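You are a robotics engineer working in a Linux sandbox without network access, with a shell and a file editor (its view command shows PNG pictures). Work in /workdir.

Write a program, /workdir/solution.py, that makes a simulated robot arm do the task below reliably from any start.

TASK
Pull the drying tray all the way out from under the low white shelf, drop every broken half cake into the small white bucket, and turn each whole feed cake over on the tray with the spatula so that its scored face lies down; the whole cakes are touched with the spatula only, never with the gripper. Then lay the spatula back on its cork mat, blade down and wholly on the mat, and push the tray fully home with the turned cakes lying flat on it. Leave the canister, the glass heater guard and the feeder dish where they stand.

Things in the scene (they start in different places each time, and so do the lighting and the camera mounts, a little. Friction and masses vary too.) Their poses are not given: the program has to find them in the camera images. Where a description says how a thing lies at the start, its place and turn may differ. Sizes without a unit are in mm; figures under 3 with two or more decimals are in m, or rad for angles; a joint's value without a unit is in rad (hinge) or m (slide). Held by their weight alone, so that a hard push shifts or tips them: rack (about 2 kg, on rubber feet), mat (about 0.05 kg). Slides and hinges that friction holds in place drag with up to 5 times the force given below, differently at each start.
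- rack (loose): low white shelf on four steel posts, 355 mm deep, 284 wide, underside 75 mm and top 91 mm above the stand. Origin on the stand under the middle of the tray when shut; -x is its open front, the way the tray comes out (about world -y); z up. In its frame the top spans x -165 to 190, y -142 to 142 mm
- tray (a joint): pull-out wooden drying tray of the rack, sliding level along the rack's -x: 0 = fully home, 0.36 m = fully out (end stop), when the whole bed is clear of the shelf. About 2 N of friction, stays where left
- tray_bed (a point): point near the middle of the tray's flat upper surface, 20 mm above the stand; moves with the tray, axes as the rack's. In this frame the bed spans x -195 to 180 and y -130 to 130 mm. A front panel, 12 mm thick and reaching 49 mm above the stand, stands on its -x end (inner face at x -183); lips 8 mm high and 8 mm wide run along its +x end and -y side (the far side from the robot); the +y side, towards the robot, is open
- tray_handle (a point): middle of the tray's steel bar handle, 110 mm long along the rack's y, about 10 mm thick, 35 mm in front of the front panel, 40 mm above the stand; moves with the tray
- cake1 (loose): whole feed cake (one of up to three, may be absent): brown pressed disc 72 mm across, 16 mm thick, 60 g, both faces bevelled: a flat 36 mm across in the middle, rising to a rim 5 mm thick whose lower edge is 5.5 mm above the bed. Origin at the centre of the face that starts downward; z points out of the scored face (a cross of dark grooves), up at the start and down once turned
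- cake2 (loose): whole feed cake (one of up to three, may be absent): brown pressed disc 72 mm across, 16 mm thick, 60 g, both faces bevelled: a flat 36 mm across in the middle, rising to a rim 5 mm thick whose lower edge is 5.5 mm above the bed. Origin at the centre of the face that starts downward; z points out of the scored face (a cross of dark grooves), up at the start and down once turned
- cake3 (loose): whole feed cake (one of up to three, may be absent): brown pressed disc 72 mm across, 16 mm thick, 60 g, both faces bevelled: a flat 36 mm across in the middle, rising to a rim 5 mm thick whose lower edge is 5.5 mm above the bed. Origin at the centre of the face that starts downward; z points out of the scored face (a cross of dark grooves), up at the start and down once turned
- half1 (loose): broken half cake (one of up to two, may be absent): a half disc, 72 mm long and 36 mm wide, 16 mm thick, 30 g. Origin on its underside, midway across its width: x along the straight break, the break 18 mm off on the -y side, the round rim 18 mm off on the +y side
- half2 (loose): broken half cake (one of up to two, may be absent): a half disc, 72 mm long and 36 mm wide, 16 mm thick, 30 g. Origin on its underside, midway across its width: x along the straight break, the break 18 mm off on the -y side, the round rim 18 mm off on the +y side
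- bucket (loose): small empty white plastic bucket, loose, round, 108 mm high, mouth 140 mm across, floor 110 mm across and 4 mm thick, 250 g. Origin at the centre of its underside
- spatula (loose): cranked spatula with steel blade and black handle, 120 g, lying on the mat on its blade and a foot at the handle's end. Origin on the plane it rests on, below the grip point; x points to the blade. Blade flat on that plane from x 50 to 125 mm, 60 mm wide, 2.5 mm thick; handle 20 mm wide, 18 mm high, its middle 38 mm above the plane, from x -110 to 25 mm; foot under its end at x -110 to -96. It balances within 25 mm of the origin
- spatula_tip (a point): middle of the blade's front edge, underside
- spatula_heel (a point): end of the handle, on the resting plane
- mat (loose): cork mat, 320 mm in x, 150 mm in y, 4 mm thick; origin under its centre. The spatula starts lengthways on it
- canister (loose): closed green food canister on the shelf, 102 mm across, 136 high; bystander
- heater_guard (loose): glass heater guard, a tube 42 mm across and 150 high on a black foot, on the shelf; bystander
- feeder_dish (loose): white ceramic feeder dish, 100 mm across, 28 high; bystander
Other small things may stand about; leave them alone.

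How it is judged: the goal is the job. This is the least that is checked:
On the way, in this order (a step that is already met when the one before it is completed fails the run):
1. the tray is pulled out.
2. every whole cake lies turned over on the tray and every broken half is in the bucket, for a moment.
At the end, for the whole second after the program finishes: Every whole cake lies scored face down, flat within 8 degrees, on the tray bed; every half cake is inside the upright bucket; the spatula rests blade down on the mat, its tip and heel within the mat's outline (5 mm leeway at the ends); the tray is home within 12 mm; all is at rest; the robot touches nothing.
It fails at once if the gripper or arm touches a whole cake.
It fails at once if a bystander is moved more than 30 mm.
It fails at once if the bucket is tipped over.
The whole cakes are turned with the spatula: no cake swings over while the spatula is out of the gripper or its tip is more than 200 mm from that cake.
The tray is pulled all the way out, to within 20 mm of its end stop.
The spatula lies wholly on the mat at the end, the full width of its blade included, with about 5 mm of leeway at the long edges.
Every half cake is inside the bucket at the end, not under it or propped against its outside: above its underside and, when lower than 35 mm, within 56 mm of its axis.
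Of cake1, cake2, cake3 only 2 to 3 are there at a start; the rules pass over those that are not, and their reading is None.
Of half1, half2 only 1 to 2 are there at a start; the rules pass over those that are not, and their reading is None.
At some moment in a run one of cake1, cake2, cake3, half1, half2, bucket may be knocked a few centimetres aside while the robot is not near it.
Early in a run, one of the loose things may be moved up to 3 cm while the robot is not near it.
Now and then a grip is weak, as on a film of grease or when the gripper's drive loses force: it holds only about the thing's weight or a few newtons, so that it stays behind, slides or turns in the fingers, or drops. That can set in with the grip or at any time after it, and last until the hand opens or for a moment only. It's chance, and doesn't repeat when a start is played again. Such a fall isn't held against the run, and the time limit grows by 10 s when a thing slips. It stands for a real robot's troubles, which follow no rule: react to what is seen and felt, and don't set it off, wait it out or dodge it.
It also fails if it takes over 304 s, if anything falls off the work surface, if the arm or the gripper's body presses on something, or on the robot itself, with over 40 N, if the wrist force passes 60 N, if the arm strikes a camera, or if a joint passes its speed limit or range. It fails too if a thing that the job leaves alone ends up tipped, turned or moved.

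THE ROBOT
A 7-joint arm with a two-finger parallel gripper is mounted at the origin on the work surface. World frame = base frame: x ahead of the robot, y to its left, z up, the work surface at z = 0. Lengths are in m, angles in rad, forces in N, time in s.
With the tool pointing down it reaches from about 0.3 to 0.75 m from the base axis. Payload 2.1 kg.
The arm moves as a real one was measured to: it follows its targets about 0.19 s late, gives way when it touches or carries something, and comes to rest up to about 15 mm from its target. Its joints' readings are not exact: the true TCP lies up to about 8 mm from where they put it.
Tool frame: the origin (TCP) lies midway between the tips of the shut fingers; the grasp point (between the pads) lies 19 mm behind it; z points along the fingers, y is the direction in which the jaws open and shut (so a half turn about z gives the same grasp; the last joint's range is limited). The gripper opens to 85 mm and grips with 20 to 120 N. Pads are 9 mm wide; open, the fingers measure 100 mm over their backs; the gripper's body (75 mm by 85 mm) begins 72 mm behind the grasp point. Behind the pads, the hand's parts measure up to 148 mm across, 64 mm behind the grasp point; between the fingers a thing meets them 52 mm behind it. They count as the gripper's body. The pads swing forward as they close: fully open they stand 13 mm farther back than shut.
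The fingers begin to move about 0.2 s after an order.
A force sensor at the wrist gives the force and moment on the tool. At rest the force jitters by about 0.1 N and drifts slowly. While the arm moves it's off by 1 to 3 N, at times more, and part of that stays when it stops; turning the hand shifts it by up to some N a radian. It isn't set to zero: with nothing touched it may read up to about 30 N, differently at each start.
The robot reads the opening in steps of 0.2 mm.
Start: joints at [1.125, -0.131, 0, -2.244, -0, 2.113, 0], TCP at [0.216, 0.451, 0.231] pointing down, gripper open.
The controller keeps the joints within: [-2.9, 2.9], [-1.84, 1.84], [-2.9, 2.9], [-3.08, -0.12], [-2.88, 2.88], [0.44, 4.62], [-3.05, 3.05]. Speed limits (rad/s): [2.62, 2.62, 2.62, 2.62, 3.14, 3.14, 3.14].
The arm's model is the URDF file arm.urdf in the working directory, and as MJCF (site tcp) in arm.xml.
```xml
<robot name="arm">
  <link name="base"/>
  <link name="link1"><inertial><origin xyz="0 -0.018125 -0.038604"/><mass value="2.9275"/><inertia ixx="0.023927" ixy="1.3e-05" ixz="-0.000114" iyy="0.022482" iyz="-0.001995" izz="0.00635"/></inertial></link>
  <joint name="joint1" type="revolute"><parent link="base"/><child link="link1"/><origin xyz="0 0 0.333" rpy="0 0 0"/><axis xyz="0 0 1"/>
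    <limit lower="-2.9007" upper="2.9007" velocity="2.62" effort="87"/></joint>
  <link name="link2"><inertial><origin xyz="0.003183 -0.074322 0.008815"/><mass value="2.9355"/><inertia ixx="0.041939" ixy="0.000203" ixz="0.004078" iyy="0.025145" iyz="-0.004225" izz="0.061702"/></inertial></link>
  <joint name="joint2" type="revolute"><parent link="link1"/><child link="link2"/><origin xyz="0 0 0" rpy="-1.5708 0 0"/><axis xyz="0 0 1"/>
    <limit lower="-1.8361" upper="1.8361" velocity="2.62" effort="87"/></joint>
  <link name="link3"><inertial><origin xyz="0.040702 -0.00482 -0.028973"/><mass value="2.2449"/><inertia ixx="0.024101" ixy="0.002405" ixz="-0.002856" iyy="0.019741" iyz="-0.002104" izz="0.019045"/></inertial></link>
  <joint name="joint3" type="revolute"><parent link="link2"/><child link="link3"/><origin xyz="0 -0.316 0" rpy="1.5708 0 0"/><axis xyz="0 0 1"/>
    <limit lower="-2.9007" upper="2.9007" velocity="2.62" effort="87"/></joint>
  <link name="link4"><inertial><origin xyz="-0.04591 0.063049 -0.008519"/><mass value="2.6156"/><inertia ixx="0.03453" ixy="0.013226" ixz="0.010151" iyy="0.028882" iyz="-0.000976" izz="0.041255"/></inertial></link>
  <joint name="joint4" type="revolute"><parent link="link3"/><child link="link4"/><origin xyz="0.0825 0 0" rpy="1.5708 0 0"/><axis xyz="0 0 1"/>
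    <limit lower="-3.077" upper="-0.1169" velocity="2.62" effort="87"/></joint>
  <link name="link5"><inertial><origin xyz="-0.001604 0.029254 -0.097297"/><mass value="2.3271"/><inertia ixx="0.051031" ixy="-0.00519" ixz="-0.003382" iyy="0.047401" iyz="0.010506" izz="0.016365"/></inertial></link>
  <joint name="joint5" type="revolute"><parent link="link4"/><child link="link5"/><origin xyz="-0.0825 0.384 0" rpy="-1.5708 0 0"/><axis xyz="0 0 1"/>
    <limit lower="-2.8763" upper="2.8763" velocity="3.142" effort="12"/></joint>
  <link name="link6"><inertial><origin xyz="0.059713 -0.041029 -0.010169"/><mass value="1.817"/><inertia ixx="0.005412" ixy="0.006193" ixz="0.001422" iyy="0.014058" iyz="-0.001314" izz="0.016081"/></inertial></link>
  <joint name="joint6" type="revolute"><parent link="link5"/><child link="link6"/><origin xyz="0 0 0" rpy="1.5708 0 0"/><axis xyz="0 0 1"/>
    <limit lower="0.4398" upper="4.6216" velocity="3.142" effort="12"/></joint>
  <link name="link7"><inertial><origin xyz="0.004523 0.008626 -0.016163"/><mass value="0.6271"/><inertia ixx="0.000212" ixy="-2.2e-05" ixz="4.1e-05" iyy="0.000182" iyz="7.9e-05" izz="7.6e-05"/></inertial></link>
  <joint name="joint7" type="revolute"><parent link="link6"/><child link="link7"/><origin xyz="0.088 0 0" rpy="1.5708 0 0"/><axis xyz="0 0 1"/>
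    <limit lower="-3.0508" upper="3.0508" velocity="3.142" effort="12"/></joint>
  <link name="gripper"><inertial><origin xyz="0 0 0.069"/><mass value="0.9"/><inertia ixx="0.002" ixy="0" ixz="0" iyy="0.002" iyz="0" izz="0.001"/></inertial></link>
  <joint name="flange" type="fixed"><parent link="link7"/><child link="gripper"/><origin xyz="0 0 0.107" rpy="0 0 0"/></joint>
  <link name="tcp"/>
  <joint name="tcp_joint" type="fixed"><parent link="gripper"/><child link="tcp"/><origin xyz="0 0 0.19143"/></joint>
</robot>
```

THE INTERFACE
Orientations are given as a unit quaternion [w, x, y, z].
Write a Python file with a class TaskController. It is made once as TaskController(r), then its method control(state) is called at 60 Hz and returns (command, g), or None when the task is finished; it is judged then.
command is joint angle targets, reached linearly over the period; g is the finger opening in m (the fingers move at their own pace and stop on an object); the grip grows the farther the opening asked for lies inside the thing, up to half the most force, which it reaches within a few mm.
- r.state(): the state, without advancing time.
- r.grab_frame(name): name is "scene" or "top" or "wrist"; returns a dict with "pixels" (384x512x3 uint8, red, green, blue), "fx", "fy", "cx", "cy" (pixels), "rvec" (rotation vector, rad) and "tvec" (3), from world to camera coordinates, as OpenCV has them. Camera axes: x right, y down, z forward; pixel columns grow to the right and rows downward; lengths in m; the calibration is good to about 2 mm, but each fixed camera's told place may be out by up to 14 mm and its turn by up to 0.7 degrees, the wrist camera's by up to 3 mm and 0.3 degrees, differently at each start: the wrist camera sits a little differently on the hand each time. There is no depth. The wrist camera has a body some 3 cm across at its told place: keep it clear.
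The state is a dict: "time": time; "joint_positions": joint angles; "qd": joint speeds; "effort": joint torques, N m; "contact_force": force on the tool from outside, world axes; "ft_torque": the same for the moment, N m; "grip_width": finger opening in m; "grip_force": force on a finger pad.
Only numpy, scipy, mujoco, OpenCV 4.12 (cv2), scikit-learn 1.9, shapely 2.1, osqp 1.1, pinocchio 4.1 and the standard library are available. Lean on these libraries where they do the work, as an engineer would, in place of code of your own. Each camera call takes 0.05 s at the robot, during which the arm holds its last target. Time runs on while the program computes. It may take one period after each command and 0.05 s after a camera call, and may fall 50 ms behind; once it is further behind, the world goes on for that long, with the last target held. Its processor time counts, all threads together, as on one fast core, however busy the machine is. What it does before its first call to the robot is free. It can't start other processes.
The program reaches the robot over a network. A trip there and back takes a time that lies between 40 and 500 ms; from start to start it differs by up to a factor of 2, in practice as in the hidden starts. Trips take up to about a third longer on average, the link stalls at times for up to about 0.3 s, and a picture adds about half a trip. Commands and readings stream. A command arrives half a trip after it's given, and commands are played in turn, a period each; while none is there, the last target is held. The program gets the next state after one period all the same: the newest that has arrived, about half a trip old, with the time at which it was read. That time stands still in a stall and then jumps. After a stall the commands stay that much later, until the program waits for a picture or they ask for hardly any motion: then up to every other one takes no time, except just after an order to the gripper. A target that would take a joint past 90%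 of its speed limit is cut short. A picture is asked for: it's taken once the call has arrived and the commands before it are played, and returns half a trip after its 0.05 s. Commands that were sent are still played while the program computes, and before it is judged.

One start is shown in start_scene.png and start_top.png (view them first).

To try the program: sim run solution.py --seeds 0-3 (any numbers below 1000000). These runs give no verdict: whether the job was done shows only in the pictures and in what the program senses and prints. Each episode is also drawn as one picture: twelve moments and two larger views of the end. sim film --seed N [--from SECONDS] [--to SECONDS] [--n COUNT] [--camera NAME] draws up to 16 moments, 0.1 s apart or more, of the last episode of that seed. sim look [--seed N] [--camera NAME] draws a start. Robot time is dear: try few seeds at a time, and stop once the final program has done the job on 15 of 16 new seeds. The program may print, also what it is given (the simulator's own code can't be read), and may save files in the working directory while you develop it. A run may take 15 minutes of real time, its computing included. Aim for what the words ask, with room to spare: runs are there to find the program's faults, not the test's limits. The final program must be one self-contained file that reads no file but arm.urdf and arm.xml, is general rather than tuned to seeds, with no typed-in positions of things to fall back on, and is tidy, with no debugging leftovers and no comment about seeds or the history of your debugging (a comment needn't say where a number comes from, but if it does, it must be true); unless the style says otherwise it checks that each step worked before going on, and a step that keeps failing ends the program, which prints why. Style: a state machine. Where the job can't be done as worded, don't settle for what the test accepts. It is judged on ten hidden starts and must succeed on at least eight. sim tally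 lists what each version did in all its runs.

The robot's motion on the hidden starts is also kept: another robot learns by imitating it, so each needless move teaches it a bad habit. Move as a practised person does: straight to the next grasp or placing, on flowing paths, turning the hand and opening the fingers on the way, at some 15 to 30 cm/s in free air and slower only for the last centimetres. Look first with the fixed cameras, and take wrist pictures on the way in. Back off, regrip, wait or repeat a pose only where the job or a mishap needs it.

View /workdir/start_scene.png

View /workdir/start_top.png

```bash
cd /workdir; ls -la; cat arm.xml; sim --help; nproc; python -V
```

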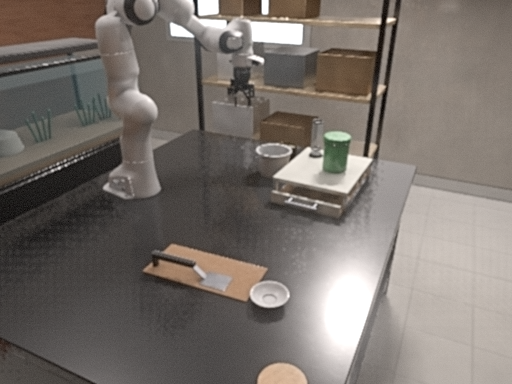

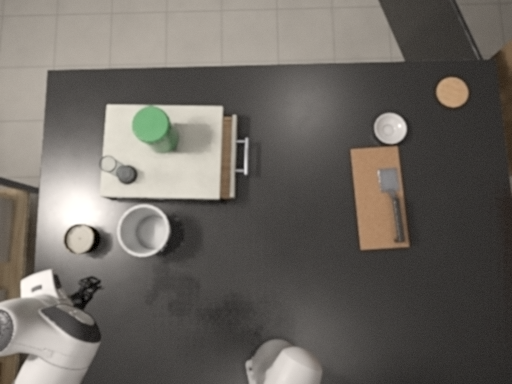

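```text
total 520
drwxr-xr-x  3 agent agent   4096 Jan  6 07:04 .
drwxr-xr-x 23 root  root    4096 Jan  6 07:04 ..
-rw-r--r--  1 agent agent   3549 Jan  1  1970 arm.urdf
-rw-r--r--  1 agent agent   2519 Jan  1  1970 arm.xml
drwxr-xr-x  2 agent agent   4096 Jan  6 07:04 pics
-rw-r--r--  1 agent agent 271150 Jan  1  1970 start_scene.png
-rw-r--r--  1 agent agent 237468 Jan  1  1970 start_top.png
<mujoco model="arm">
  <compiler angle="radian" eulerseq="XYZ"/>
  <worldbody>
    <body name="link1" pos="0 0 0.333" euler="0 0 0">
      <joint name="joint1" axis="0 0 1" range="-2.9007 2.9007" armature="0.17"/>
      <inertial pos="0 -0.018125 -0.038604" mass="2.9275" fullinertia="0.023927 0.022482 0.00635 1.3e-05 -0.000114 -0.001995"/>
      <body name="link2" pos="0 0 0" euler="-1.5708 0 0">
        <joint name="joint2" axis="0 0 1" range="-1.8361 1.8361" armature="0.142"/>
        <inertial pos="0.003183 -0.074322 0.008815" mass="2.9355" fullinertia="0.041939 0.025145 0.061702 0.000203 0.004078 -0.004225"/>
        <body name="link3" pos="0 -0.316 0" euler="1.5708 0 0">
          <joint name="joint3" axis="0 0 1" range="-2.9007 2.9007" armature="0.112"/>
          <inertial pos="0.040702 -0.00482 -0.028973" mass="2.2449" fullinertia="0.024101 0.019741 0.019045 0.002405 -0.002856 -0.002104"/>
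          <body name="link4" pos="0.0825 0 0" euler="1.5708 0 0">
            <joint name="joint4" axis="0 0 1" range="-3.077 -0.1169" armature="0.115"/>
            <inertial pos="-0.04591 0.063049 -0.008519" mass="2.6156" fullinertia="0.03453 0.028882 0.041255 0.013226 0.010151 -0.000976"/>
            <body name="link5" pos="-0.0825 0.384 0" euler="-1.5708 0 0">
              <joint name="joint5" axis="0 0 1" range="-2.8763 2.8763" armature="0.0456"/>
              <inertial pos="-0.001604 0.029254 -0.097297" mass="2.3271" fullinertia="0.051031 0.047401 0.016365 -0.00519 -0.003382 0.010506"/>
              <body name="link6" pos="0 0 0" euler="1.5708 0 0">
                <joint name="joint6" axis="0 0 1" range="0.4398 4.6216" armature="0.0421"/>
                <inertial pos="0.059713 -0.041029 -0.010169" mass="1.817" fullinertia="0.005412 0.014058 0.016081 0.006193 0.001422 -0.001314"/>
                <body name="link7" pos="0.088 0 0" euler="1.5708 0 0">
                  <joint name="joint7" axis="0 0 1" range="-3.0508 3.0508" armature="0.0293"/>
                  <inertial pos="0.004523 0.008626 -0.016163" mass="0.6271" fullinertia="0.000212 0.000182 7.6e-05 -2.2e-05 4.1e-05 7.9e-05"/>
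                  <body name="gripper" pos="0 0 0.107" euler="0 0 0">
                    <inertial pos="0 0 0.069" mass="0.9" diaginertia="0.002 0.002 0.001"/>
                    <site name="tcp" pos="0 0 0.19143"/>
                  </body>
                </body>
              </body>
            </body>
          </body>
        </body>
      </body>
    </body>
  </worldbody>
</mujoco>usage: sim [-h] {run,look,film,tally} ...

positional arguments:
  {run,look,film,tally}

options:
  -h, --help            show this help message and exit
4
Python 3.13.15
```

```bash
cd /workdir; for c in run look film tally; do sim $c --help; done; ls pics; sim tally
```

```text
usage: sim run [-h] [--seeds SEEDS] [--film] program

positional arguments:
  program

options:
  -h, --help     show this help message and exit
  --seeds SEEDS
  --film
usage: sim look [-h] [--seed SEED] [--camera CAMERA]

options:
  -h, --help       show this help message and exit
  --seed SEED
  --camera CAMERA
usage: sim film [-h] [--seed SEED] [--from START] [--to STOP] [--n N]
                [--camera CAMERA]

options:
  -h, --help       show this help message and exit
  --seed SEED
  --from START
  --to STOP
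  --n N
  --camera CAMERA
usage: sim tally [-h] [program]

positional arguments:
  program

options:
  -h, --help  show this help message and exit
no runs yet
```

```bash
cd /workdir; for s in 0 1 2 3 4 5; do sim look --seed $s; done; sim look --seed 0 --camera wrist;  sim look --seed 0 --camera top; ls pics
```

```text
picture: /workdir/pics/look_1.png
picture: /workdir/pics/look_2.png
picture: /workdir/pics/look_3.png
picture: /workdir/pics/look_4.png
picture: /workdir/pics/look_5.png
picture: /workdir/pics/look_6.png
picture: /workdir/pics/look_7.png
picture: /workdir/pics/look_8.png
look_1.png
look_2.png
look_3.png
look_4.png
look_5.png
look_6.png
look_7.png
look_8.png
```

```bash
cd /workdir; python -c "
import cv2,numpy as np
ims=[cv2.imread(f'pics/look_{i}.png') for i in range(1,9)]
print([i.shape for i in ims])
"
```

View /workdir/pics/look_1.png

View /workdir/pics/look_7.png

```text
[(384, 512, 3), (384, 512, 3), (384, 512, 3), (384, 512, 3), (384, 512, 3), (384, 512, 3), (384, 512, 3), (384, 512, 3)]
```

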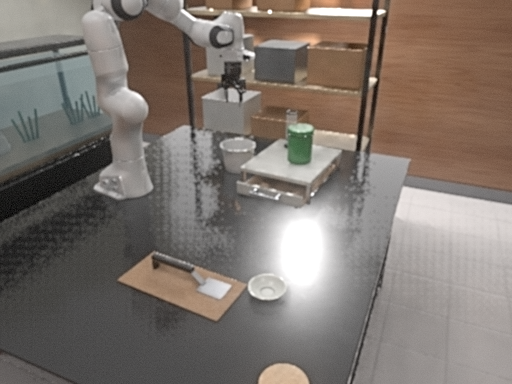

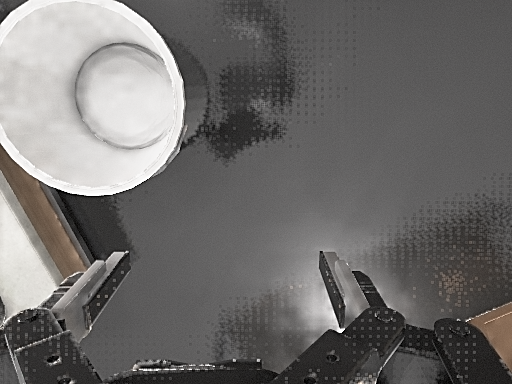

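```bash
cd /workdir; mkdir -p dev data; cat > dev/probe0.py <<'E'
import numpy as np, pickle, time, cv2
class TaskController:
    def __init__(s,r):
        s.r=r; s.n=0
        st=r.state(); s.q=np.array(st['joint_positions']); print(st)
        print([a for a in dir(r) if not a.startswith('_')])
        s.fr={}
        for c in ('scene','top','wrist'):
            s.fr[c]=r.grab_frame(c); print(c,r.state()['time'],{k:v for k,v in s.fr[c].items() if k!='pixels'})
        s.fr['state']=st
        pickle.dump(s.fr,open('data/p0_%d.pkl'%(time.time()*1000),'wb'))
    def control(s,st):
        s.n+=1
        if s.n<4: print(st['time'])
        if s.n>3: return None
        return s.q,0.085
E
time sim run dev/probe0.py --seeds 0-5; ls data pics
```

```text
seed 0: ran (2.35 s)
  peaks (forces smoothed over 0.04 s; joint_speed as a share of its limit): {'wrist_N': 0.06, 'joint_speed': 0.0}
  printed:
    {'time': 0.0, 'joint_positions': array([ 1.12499441e+00, -1.31727637e-01,  1.05955098e-05, -2.24329889e+00,
           -2.47145687e-07,  2.11262129e+00,  1.04252791e-05]), 'qd': array([-9.41569273e-04, -1.50791540e-04, -6.85317663e-04,  5.90668265e-05,
            5.05351529e-04,  1.38139937e-03,  5.56605406e-05]), 'effort': array([-2.85962647e-02, -2.62577657e+01, -1.20251946e-01,  2.30145555e+01,
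            6.82956220e-01,  2.36705143e+00,  5.74213017e-03]), 'contact_force': array([  6.33607236,  12.23923924, -20.50463595]), 'ft_torque': array([ 0.27821698, -0.37496458, -0.14069977]), 'grip_force': 0.0, 'grip_width': 0.08536}
    ['MotionError', 'grab_frame', 'state']
    scene 0.2083 {'fx': 416.1835445399906, 'fy': 416.1835445399906, 'cx': 259.3526986786619, 'cy': 193.36488835555468, 'rvec': array([ 2.00777153,  0.40560623, -0.25044329]), 'tvec': array([-0.4866008 ,  0.00680044,  1.61465547])}
    top 0.5333 {'fx': 391.25589441684076, 'fy': 391.25589441684076, 'cx': 260.64432277887687, 'cy': 193.42799299188684, 'rvec': array([ 2.1217499 , -2.14929464,  0.18052352]), 'tvec': array([0.03054179, 0.53206215, 1.13768028])}
    wrist 0.8417 {'fx': 378.4148411345106, 'fy': 378.4148411345106, 'cx': 256.3711105719409, 'cy': 190.34303864762379, 'rvec': array([-0.67571094, -2.98338082, -0.39449727]), 'tvec': array([-0.01547876, -0.51701726,  0.27922553])}
    0.8417
    0.8583
    0.875
seed 1: ran (2.46 s)
  peaks (forces smoothed over 0.04 s; joint_speed as a share of its limit): {'wrist_N': 0.06, 'joint_speed': 0.0}
  printed:
    {'time': 0.0, 'joint_positions': array([ 1.12500112e+00, -1.31721491e-01,  1.24288825e-06, -2.24330556e+00,
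            1.64731995e-06,  2.11263903e+00, -2.83034063e-06]), 'qd': array([-0.00080616,  0.0001931 ,  0.00108134,  0.00086013,  0.00062159,
            0.00067853,  0.00032095]), 'effort': array([-2.45653986e-02, -2.62277722e+01, -1.05832991e-01,  2.30502594e+01,
            7.09674024e-01,  2.37857102e+00,  5.27251306e-03]), 'contact_force': array([  1.8395633 , -11.62431204,  -5.28621828]), 'ft_torque': array([-0.12071871,  0.03759758, -0.14930647]), 'grip_force': 0.0, 'grip_width': 0.08536}
    ['MotionError', 'grab_frame', 'state']
    scene 0.2333 {'fx': 416.1835445399906, 'fy': 416.1835445399906, 'cx': 259.3526986786619, 'cy': 193.36488835555468, 'rvec': array([ 1.97955165,  0.40960401, -0.24496555]), 'tvec': array([-0.48908754, -0.00651964,  1.61105739])}
    top 0.5 {'fx': 391.25589441684076, 'fy': 391.25589441684076, 'cx': 260.64432277887687, 'cy': 193.42799299188684, 'rvec': array([ 2.1041632 , -2.14763946,  0.17888277]), 'tvec': array([0.0588948 , 0.51741948, 1.15160663])}
    wrist 0.9083 {'fx': 378.4148411345106, 'fy': 378.4148411345106, 'cx': 256.3711105719409, 'cy': 190.34303864762379, 'rvec': array([-0.67571113, -2.98338089, -0.39449735]), 'tvec': array([-0.01548137, -0.51701764,  0.279226  ])}
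    0.9083
    0.925
    0.9417
seed 2: ran (2.17 s)
  peaks (forces smoothed over 0.04 s; joint_speed as a share of its limit): {'wrist_N': 0.07, 'joint_speed': 0.0}
  printed:
    {'time': 0.0, 'joint_positions': array([ 1.12501014e+00, -1.31721262e-01,  5.55615072e-06, -2.24329951e+00,
           -5.64904402e-06,  2.11264441e+00,  1.63905018e-06]), 'qd': array([ 5.61643597e-04,  5.62551654e-04,  6.36488656e-04, -6.16003162e-04,
            5.07277084e-04,  2.06047895e-04,  3.47136294e-05]), 'effort': array([ -0.02913736, -26.25530283,  -0.15066061,  23.01422838,
             0.69117325,   2.36908704,  -0.02670055]), 'contact_force': array([ -0.47318363,  -4.46552532, -17.58489146]), 'ft_torque': array([ 0.1780955 ,  0.23460642, -0.06633285]), 'grip_force': 0.0, 'grip_width': 0.08536}
    ['MotionError', 'grab_frame', 'state']
    scene 0.2417 {'fx': 416.1835445399906, 'fy': 416.1835445399906, 'cx': 259.3526986786619, 'cy': 193.36488835555468, 'rvec': array([ 2.01011407,  0.39519766, -0.2728896 ]), 'tvec': array([-4.88943330e-01,  9.26278696e-05,  1.60573119e+00])}
    top 0.4667 {'fx': 391.25589441684076, 'fy': 391.25589441684076, 'cx': 260.64432277887687, 'cy': 193.42799299188684, 'rvec': array([ 2.15755138, -2.12472335,  0.21300298]), 'tvec': array([0.01847445, 0.53810816, 1.16429728])}
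    wrist 0.6917 {'fx': 378.4148411345106, 'fy': 378.4148411345106, 'cx': 256.3711105719409, 'cy': 190.34303864762379, 'rvec': array([-0.67571119, -2.98338075, -0.39449754]), 'tvec': array([-0.01548195, -0.51701689,  0.27922571])}
    0.6917
    0.7083
    0.725
seed 3: ran (2.26 s)
  peaks (forces smoothed over 0.04 s; joint_speed as a share of its limit): {'wrist_N': 0.07, 'joint_speed': 0.0}
  printed:
    {'time': 0.0, 'joint_positions': array([ 1.12500364e+00, -1.31722468e-01, -1.14212649e-06, -2.24330028e+00,
            1.06733754e-05,  2.11263549e+00,  3.75375780e-06]), 'qd': array([ 7.82937627e-05,  7.45305223e-04, -1.01172084e-04, -4.00405398e-04,
            5.86570961e-05, -5.87763476e-04, -8.60415469e-05]), 'effort': array([ 1.31383377e-03, -2.62424946e+01, -1.35001345e-01,  2.29868368e+01,
            6.90393476e-01,  2.38649600e+00,  1.15322790e-02]), 'contact_force': array([ 5.7636992 , -0.04064035,  0.5041435 ]), 'ft_torque': array([-0.00070344, -0.08126767, -0.04536648]), 'grip_force': 0.0, 'grip_width': 0.08536}
    ['MotionError', 'grab_frame', 'state']
    scene 0.2 {'fx': 416.1835445399906, 'fy': 416.1835445399906, 'cx': 259.3526986786619, 'cy': 193.36488835555468, 'rvec': array([ 2.01489977,  0.41752654, -0.2598505 ]), 'tvec': array([-0.48361671, -0.0301268 ,  1.61859152])}
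    top 0.475 {'fx': 391.25589441684076, 'fy': 391.25589441684076, 'cx': 260.64432277887687, 'cy': 193.42799299188684, 'rvec': array([ 2.17152469, -2.12143965,  0.14664711]), 'tvec': array([0.0330632 , 0.51066026, 1.17824768])}
    wrist 0.7667 {'fx': 378.4148411345106, 'fy': 378.4148411345106, 'cx': 256.3711105719409, 'cy': 190.34303864762379, 'rvec': array([-0.67571136, -2.98338085, -0.39449767]), 'tvec': array([-0.01547964, -0.51701795,  0.27922581])}
    0.7667
    0.7833
    0.8
seed 4: ran (2.01 s)
  peaks (forces smoothed over 0.04 s; joint_speed as a share of its limit): {'wrist_N': 0.06, 'joint_speed': 0.0}
  printed:
    {'time': 0.0, 'joint_positions': array([ 1.12500270e+00, -1.31721209e-01,  3.66238770e-06, -2.24329490e+00,
            3.04626469e-06,  2.11263504e+00, -1.07994331e-05]), 'qd': array([-2.83314423e-04, -1.78496683e-04, -3.43544915e-04,  2.77453205e-04,
            4.13799422e-04, -2.09835702e-04, -8.84424196e-05]), 'effort': array([-1.83736801e-02, -2.62795767e+01, -1.45961933e-01,  2.30197288e+01,
            6.76749074e-01,  2.40857284e+00, -3.39664669e-02]), 'contact_force': array([-14.3247424 ,  -1.18220479,  -4.34215194]), 'ft_torque': array([ 0.02667679,  0.4335923 , -0.14857855]), 'grip_force': 0.0, 'grip_width': 0.08536}
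    ['MotionError', 'grab_frame', 'state']
    scene 0.1667 {'fx': 416.1835445399906, 'fy': 416.1835445399906, 'cx': 259.3526986786619, 'cy': 193.36488835555468, 'rvec': array([ 1.996112 ,  0.4165058, -0.2803466]), 'tvec': array([-0.46762895,  0.02029022,  1.6084593 ])}
    top 0.35 {'fx': 391.25589441684076, 'fy': 391.25589441684076, 'cx': 260.64432277887687, 'cy': 193.42799299188684, 'rvec': array([ 2.12742862, -2.11634026,  0.17178354]), 'tvec': array([0.04301915, 0.52264378, 1.15014034])}
    wrist 0.5417 {'fx': 378.4148411345106, 'fy': 378.4148411345106, 'cx': 256.3711105719409, 'cy': 190.34303864762379, 'rvec': array([-0.67571168, -2.98338084, -0.39449714]), 'tvec': array([-0.01548241, -0.5170176 ,  0.27922615])}
    0.5417
    0.5583
    0.575
seed 5: ran (2.57 s)
  peaks (forces smoothed over 0.04 s; joint_speed as a share of its limit): {'wrist_N': 0.06, 'joint_speed': 0.0}
  printed:
    {'time': 0.0, 'joint_positions': array([ 1.12500414e+00, -1.31728320e-01,  1.91858797e-06, -2.24331050e+00,
            4.32024542e-06,  2.11262661e+00, -1.28306414e-05]), 'qd': array([-4.69768200e-04, -5.88113665e-04,  3.63148166e-04,  4.46318648e-05,
            4.66818234e-04, -1.19222451e-03, -6.25314620e-04]), 'effort': array([-5.86347805e-03, -2.62868616e+01, -1.18472441e-01,  2.29730309e+01,
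            6.71336680e-01,  2.36163821e+00,  1.79820126e-02]), 'contact_force': array([  2.82624079, -14.40507175,  -2.80741107]), 'ft_torque': array([-0.86023115, -0.28401821,  0.61345262]), 'grip_force': 0.0, 'grip_width': 0.08536}
    ['MotionError', 'grab_frame', 'state']
    scene 0.4333 {'fx': 416.1835445399906, 'fy': 416.1835445399906, 'cx': 259.3526986786619, 'cy': 193.36488835555468, 'rvec': array([ 1.99734647,  0.42073765, -0.24000278]), 'tvec': array([-0.49430897, -0.01171307,  1.61584701])}
    top 0.7333 {'fx': 391.25589441684076, 'fy': 391.25589441684076, 'cx': 260.64432277887687, 'cy': 193.42799299188684, 'rvec': array([ 2.12249194, -2.16554238,  0.19610143]), 'tvec': array([0.03708418, 0.51664614, 1.14641094])}
    wrist 1.0333 {'fx': 378.4148411345106, 'fy': 378.4148411345106, 'cx': 256.3711105719409, 'cy': 190.34303864762379, 'rvec': array([-0.67571137, -2.98338065, -0.39449754]), 'tvec': array([-0.01548027, -0.51701681,  0.27922543])}
    1.0333
    1.05
    1.0667
seed 0 drawn, picture: /workdir/pics/film_6_0.png
seed 1 drawn, picture: /workdir/pics/film_6_1.png
seed 2 drawn, picture: /workdir/pics/film_6_2.png
seed 3 drawn, picture: /workdir/pics/film_6_3.png
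seed 4 drawn, picture: /workdir/pics/film_6_4.png
seed 5 drawn, picture: /workdir/pics/film_6_5.png
6 run
data:
p0_1799219129068.pkl
p0_1799219129116.pkl
p0_1799219129172.pkl
p0_1799219129264.pkl
p0_1799219131924.pkl
p0_1799219132343.pkl

pics:
film_6_0.png
film_6_1.png
film_6_2.png
film_6_3.png
film_6_4.png
film_6_5.png
look_1.png
look_2.png
look_3.png
look_4.png
look_5.png
look_6.png
look_7.png
look_8.png

real	0m10.322s
user	0m0.017s
sys	0m0.009s
```

```bash
cd /workdir; python -c "
import cv2,numpy as np,pickle,glob
F=[pickle.load(open(f,'rb')) for f in sorted(glob.glob('data/p0_*'))]
ims=[f['top']['pixels'][:,:,::-1] for f in F]
cv2.imwrite('pics/m.png',np.vstack([np.hstack(ims[:3]),np.hstack(ims[3:])]))
ims=[f['scene']['pixels'][:,:,::-1] for f in F]
cv2.imwrite('pics/m2.png',np.vstack([np.hstack(ims[:3]),np.hstack(ims[3:])]))
for f in F:
  for c in ('scene','top','wrist'):
    R=cv2.Rodrigues(f[c]['rvec'])[0]; print(c,(-R.T@f[c]['tvec']).round(3),R[2].round(2),end=' | ')
  print()
"
```

View /workdir/pics/m.png

View /workdir/pics/m2.png

View /workdir/pics/film_6_0.png

```text
scene [ 1.026 -1.136  0.714] [-0.36  0.81 -0.46] | top [0.34  0.038 1.238] [ 0.14  0.01 -0.99] | wrist [0.17  0.392 0.404] [ 0.11  0.23 -0.97] | 
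scene [ 1.024 -1.123  0.712] [-0.36  0.82 -0.45] | top [0.328 0.054 1.239] [ 0.17 -0.02 -0.98] | wrist [0.17  0.392 0.404] [ 0.11  0.23 -0.97] | 
scene [ 1.008 -1.135  0.735] [-0.35  0.82 -0.45] | top [0.337 0.028 1.21 ] [ 0.17 -0.   -0.99] | wrist [0.17  0.392 0.404] [ 0.11  0.23 -0.97] | 
scene [ 1.014 -1.154  0.688] [-0.35  0.83 -0.43] | top [0.309 0.041 1.225] [ 0.17  0.01 -0.98] | wrist [0.17  0.392 0.404] [ 0.11  0.23 -0.97] | 
scene [ 1.023 -1.114  0.721] [-0.37  0.82 -0.44] | top [0.312 0.027 1.225] [ 0.18  0.02 -0.98] | wrist [0.17  0.392 0.404] [ 0.11  0.23 -0.97] | 
scene [ 1.018 -1.143  0.717] [-0.35  0.82 -0.45] | top [0.323 0.05  1.215] [ 0.16 -0.02 -0.99] | wrist [0.17  0.392 0.404] [ 0.11  0.23 -0.97] |
```

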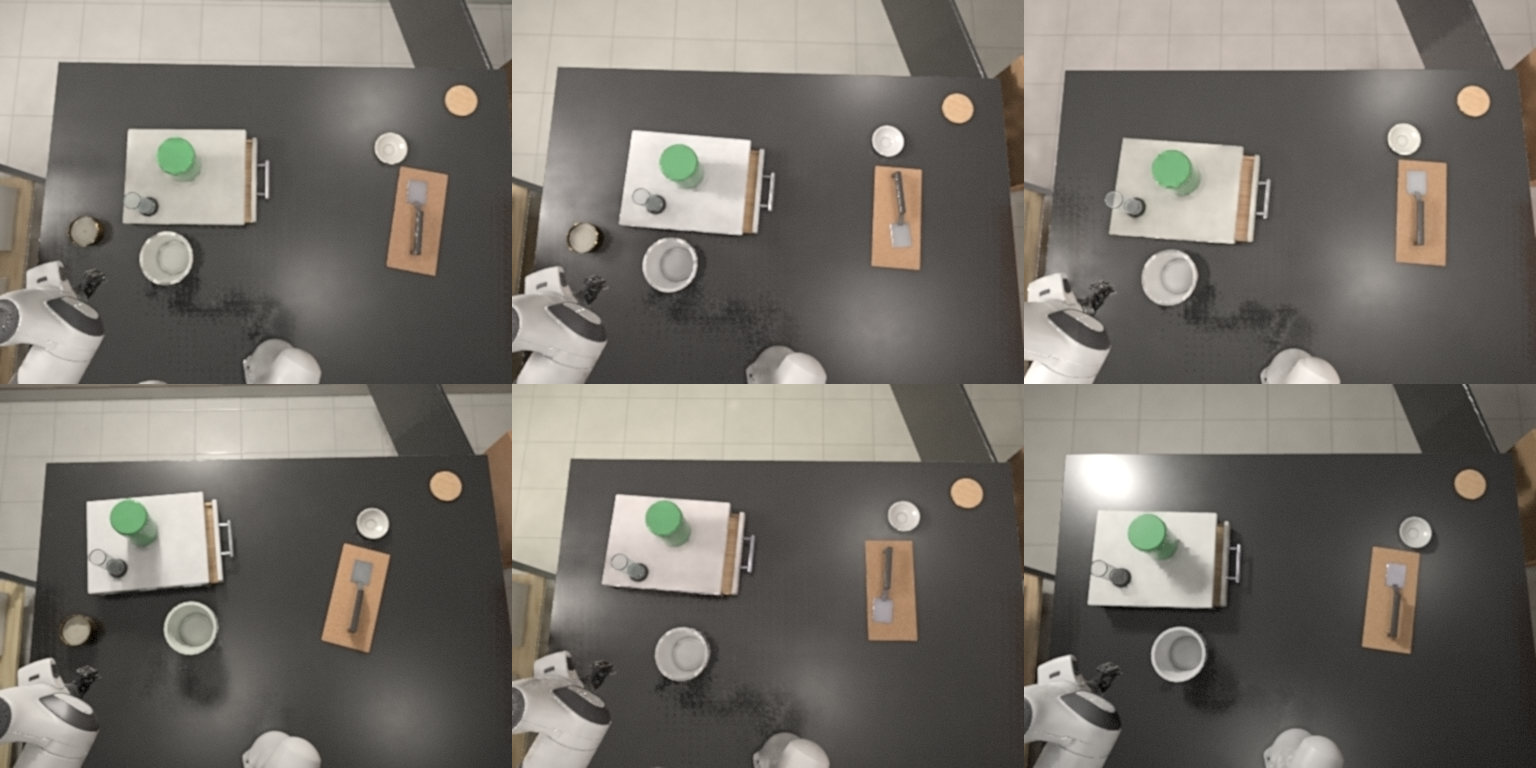

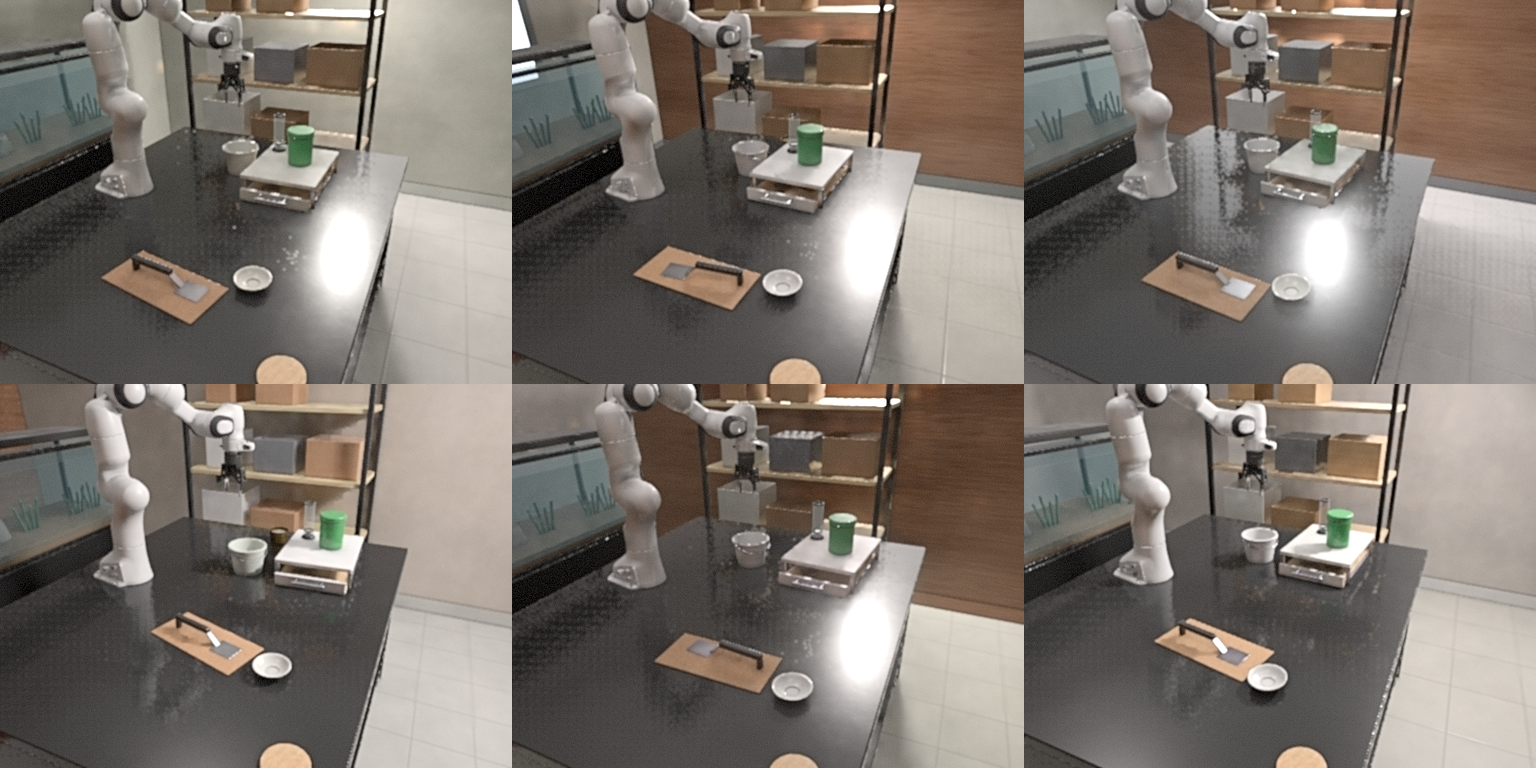

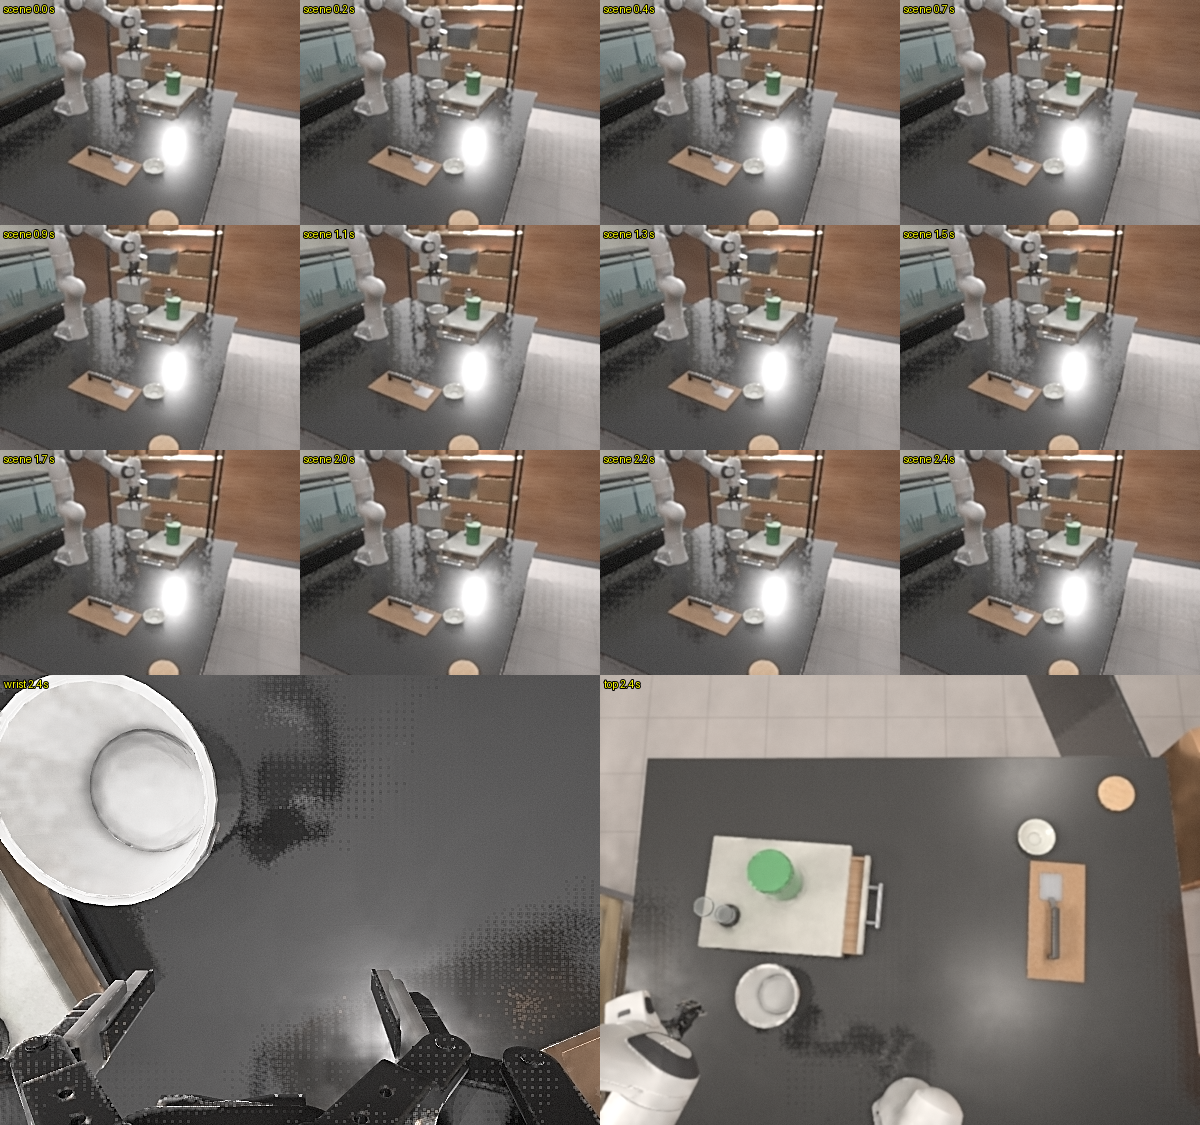

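```bash
cd /workdir; cat > dev/kin.py <<'E'
import numpy as np, mujoco, cv2, pickle, glob
from scipy.spatial.transform import Rotation as Rot
m=mujoco.MjModel.from_xml_path('arm.xml'); d=mujoco.MjData(m)
def fk(q):
    d.qpos[:]=q; mujoco.mj_kinematics(m,d); return d.site_xpos[0].copy(), d.site_xmat[0].reshape(3,3).copy()
def jac(q):
    fk(q); mujoco.mj_comPos(m,d); J=np.zeros((6,7)); mujoco.mj_jacSite(m,d,J[:3],J[3:],0); return J
def toolR(psi,al):
    # psi azimuth of camera side (-x tool), al lean
    return Rot.from_euler('ZY',[psi,np.pi-al]).as_matrix()
def ik(p,R,q,q3):
    q=q.copy(); q[2]=q3; idx=[0,1,3,4,5,6]
    for i in range(100):
        a,B=fk(q); e=np.r_[p-a,Rot.from_matrix(R@B.T).as_rotvec()]
        if np.abs(e).max()<1e-6: break
        J=jac(q)[:,idx]; dq=np.linalg.solve(J.T@J+1e-5*np.eye(6),J.T@e); q[idx]+=dq*min(1,.3/np.abs(dq).max())
    return q,np.abs(e).max()
if __name__=='__main__':
    np.set_printoptions(precision=3,suppress=True,linewidth=150)
    f=pickle.load(open(sorted(glob.glob('data/p0_*'))[0],'rb'))
    p,R=fk(f['state']['joint_positions']); print(p,R)
    Rc=cv2.Rodrigues(f['wrist']['rvec'])[0]; c=-Rc.T@f['wrist']['tvec']
    print('cam in tool',R.T@(c-p)); print(R.T@Rc.T)
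    print(toolR(1.125+np.pi,0))
    for y in (-.22,-.05,.1):
      for x,z,al in ((.33,.06,.2),(.56,.06,.2),(.45,.16,-.6),(.5,.16,-.6)):
        for q3 in (0,-.3,-.6,-.9,-1.2):
            q,e=ik(np.array([x,y,z]),toolR(0,al),np.array([-q3*.8,.3,0,-2,0,2.3,2.9]),q3)
            print(y,x,al,q,round(e,4))
E
python dev/kin.py
```

```text
[0.216 0.451 0.232] [[ 0.431  0.902  0.   ]
 [ 0.902 -0.431  0.001]
 [ 0.001 -0.    -1.   ]]
cam in tool [-0.073 -0.015 -0.172]
[[-0.     0.966  0.259]
 [-1.    -0.    -0.001]
 [-0.001 -0.259  0.966]]
[[ 0.431  0.902 -0.   ]
 [ 0.902 -0.431 -0.   ]
 [-0.     0.    -1.   ]]
-0.22 0.33 0.2 [-0.586 -0.156  0.    -2.871  0.407  2.86   2.172] 0.0
-0.22 0.33 0.2 [-0.321 -0.165 -0.3   -2.879  0.259  2.876  2.276] 0.0
-0.22 0.33 0.2 [-0.068 -0.189 -0.6   -2.885  0.067  2.885  2.41 ] 0.0
-0.22 0.33 0.2 [ 0.167 -0.234 -0.9   -2.882 -0.192  2.88   2.591] 0.0
-0.22 0.33 0.2 [ 0.385 -0.325 -1.2   -2.86  -0.547  2.837  2.839] 0.0
-0.22 0.56 0.2 [-0.387  0.315  0.    -2.227  0.185  2.721  2.593] 0.0
-0.22 0.56 0.2 [-0.078  0.332 -0.3   -2.216  0.39   2.694  2.45 ] 0.0
-0.22 0.56 0.2 [ 0.225  0.389 -0.6   -2.197  0.608  2.64   2.303] 0.0
-0.22 0.56 0.2 [ 0.512  0.514 -0.9   -2.168  0.865  2.533  2.143] 0.0
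-0.22 0.56 0.2 [ 0.755  0.787 -1.2   -2.131  1.188  2.299  1.982] 0.0
-0.22 0.45 -0.6 [-0.341  0.448  0.    -1.667 -0.19   1.543  2.851] 0.0
-0.22 0.45 -0.6 [-0.087  0.464 -0.3   -1.67  -0.086  1.557  2.77 ] 0.0
-0.22 0.45 -0.6 [ 0.161  0.521 -0.6   -1.671  0.034  1.56   2.677] 0.0
-0.22 0.45 -0.6 [ 0.389  0.639 -0.9   -1.667  0.192  1.542  2.553] 0.0
-0.22 0.45 -0.6 [ 0.571  0.862 -1.2   -1.651  0.421  1.474  2.379] 0.0
-0.22 0.5 -0.6 [-0.315  0.607  0.    -1.411 -0.177  1.443  2.856] 0.0
-0.22 0.5 -0.6 [-0.09   0.626 -0.3   -1.415 -0.041  1.456  2.762] 0.0
-0.22 0.5 -0.6 [ 0.126  0.69  -0.6   -1.413  0.112  1.451  2.658] 0.0
-0.22 0.5 -0.6 [ 0.316  0.814 -0.9   -1.405  0.298  1.419  2.532] 0.0
-0.22 0.5 -0.6 [ 0.456  1.016 -1.2   -1.385  0.535  1.336  2.381] 0.0
-0.05 0.33 0.2 [-0.139 -0.364  0.    -3.108  0.138  2.94   2.869] 0.0
-0.05 0.33 0.2 [ 0.022 -0.371 -0.3   -3.103 -0.268  2.934  3.13 ] 0.0
-0.05 0.33 0.2 [ 0.21  -0.392 -0.6   -3.078 -0.626  2.893  3.365] 0.0
-0.05 0.33 0.2 [ 0.431 -0.457 -0.9   -3.043 -0.927  2.806  3.567] 0.0
-0.05 0.33 0.2 [ 0.668 -0.644 -1.2   -3.002 -1.219  2.609  3.753] 0.0
-0.05 0.56 0.2 [-0.091  0.222  0.    -2.384  0.054  2.804  3.002] 0.0
-0.05 0.56 0.2 [ 0.229  0.234 -0.3   -2.379  0.236  2.794  2.87 ] 0.0
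-0.05 0.56 0.2 [ 0.547  0.276 -0.6   -2.366  0.443  2.765  2.723] 0.0
-0.05 0.56 0.2 [ 0.86   0.379 -0.9   -2.339  0.712  2.691  2.537] 0.0
-0.05 0.56 0.2 [ 1.142  0.638 -1.2   -2.294  1.084  2.483  2.313] 0.0
-0.05 0.45 -0.6 [-0.081  0.342  0.    -1.825 -0.046  1.568  3.075] 0.0
-0.05 0.45 -0.6 [ 0.189  0.356 -0.3   -1.825  0.033  1.569  3.007] 0.0
-0.05 0.45 -0.6 [ 0.454  0.404 -0.6   -1.823  0.124  1.561  2.928] 0.0
-0.05 0.45 -0.6 [ 0.703  0.508 -0.9   -1.817  0.249  1.536  2.82 ] 0.0
-0.05 0.45 -0.6 [ 0.91   0.724 -1.2   -1.801  0.447  1.461  2.652] 0.0
-0.05 0.5 -0.6 [-0.074  0.494  0.    -1.589 -0.042  1.484  3.077] 0.0
-0.05 0.5 -0.6 [ 0.172  0.512 -0.3   -1.588  0.069  1.483  2.99 ] 0.0
-0.05 0.5 -0.6 [ 0.409  0.573 -0.6   -1.584  0.194  1.467  2.893] 0.0
-0.05 0.5 -0.6 [ 0.624  0.694 -0.9   -1.574  0.354  1.424  2.771] 0.0
-0.05 0.5 -0.6 [ 0.788  0.909 -1.2   -1.553  0.57   1.328  2.613] 0.0
0.1 0.33 0.2 [ 0.278 -0.322  0.    -3.063 -0.259  2.927  3.667] 0.0
0.1 0.33 0.2 [ 0.486 -0.323 -0.3   -3.043 -0.565  2.893  3.871] 0.0
0.1 0.33 0.2 [ 0.722 -0.349 -0.6   -3.016 -0.811  2.835  4.038] 0.0
0.1 0.33 0.2 [ 0.975 -0.423 -0.9   -2.987 -1.031  2.737  4.186] 0.0
0.1 0.33 0.2 [ 1.235 -0.627 -1.2   -2.953 -1.274  2.523  4.332] 0.0
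0.1 0.56 0.2 [ 0.18   0.237  0.    -2.358 -0.104  2.79   3.416] 0.0
0.1 0.56 0.2 [ 0.5    0.249 -0.3   -2.358  0.088  2.79   3.278] 0.0
0.1 0.56 0.2 [ 0.822  0.293 -0.6   -2.349  0.318  2.772  3.113] 0.0
0.1 0.56 0.2 [ 1.14   0.403 -0.9   -2.323  0.628  2.705  2.896] 0.0
0.1 0.56 0.2 [ 1.424  0.68  -1.2   -2.273  1.05   2.493  2.636] 0.0
0.1 0.45 -0.6 [ 0.16   0.359  0.    -1.799  0.09   1.565  3.275] 0.0
0.1 0.45 -0.6 [ 0.427  0.374 -0.3   -1.797  0.172  1.553  3.205] 0.0
0.1 0.45 -0.6 [ 0.688  0.425 -0.6   -1.792  0.267  1.531  3.125] 0.0
0.1 0.45 -0.6 [ 0.931  0.532 -0.9   -1.782  0.394  1.486  3.019] 0.0
0.1 0.45 -0.6 [ 1.129  0.747 -1.2   -1.76   0.585  1.384  2.862] 0.0
0.1 0.5 -0.6 [ 0.147  0.512  0.    -1.561  0.083  1.478  3.271] 0.0
0.1 0.5 -0.6 [ 0.39   0.531 -0.3   -1.557  0.198  1.463  3.184] 0.0
0.1 0.5 -0.6 [ 0.622  0.593 -0.6   -1.55   0.326  1.431  3.088] 0.0
0.1 0.5 -0.6 [ 0.83   0.715 -0.9   -1.535  0.486  1.37   2.972] 0.0
0.1 0.5 -0.6 [ 0.986  0.924 -1.2   -1.511  0.697  1.253  2.829] 0.0
```

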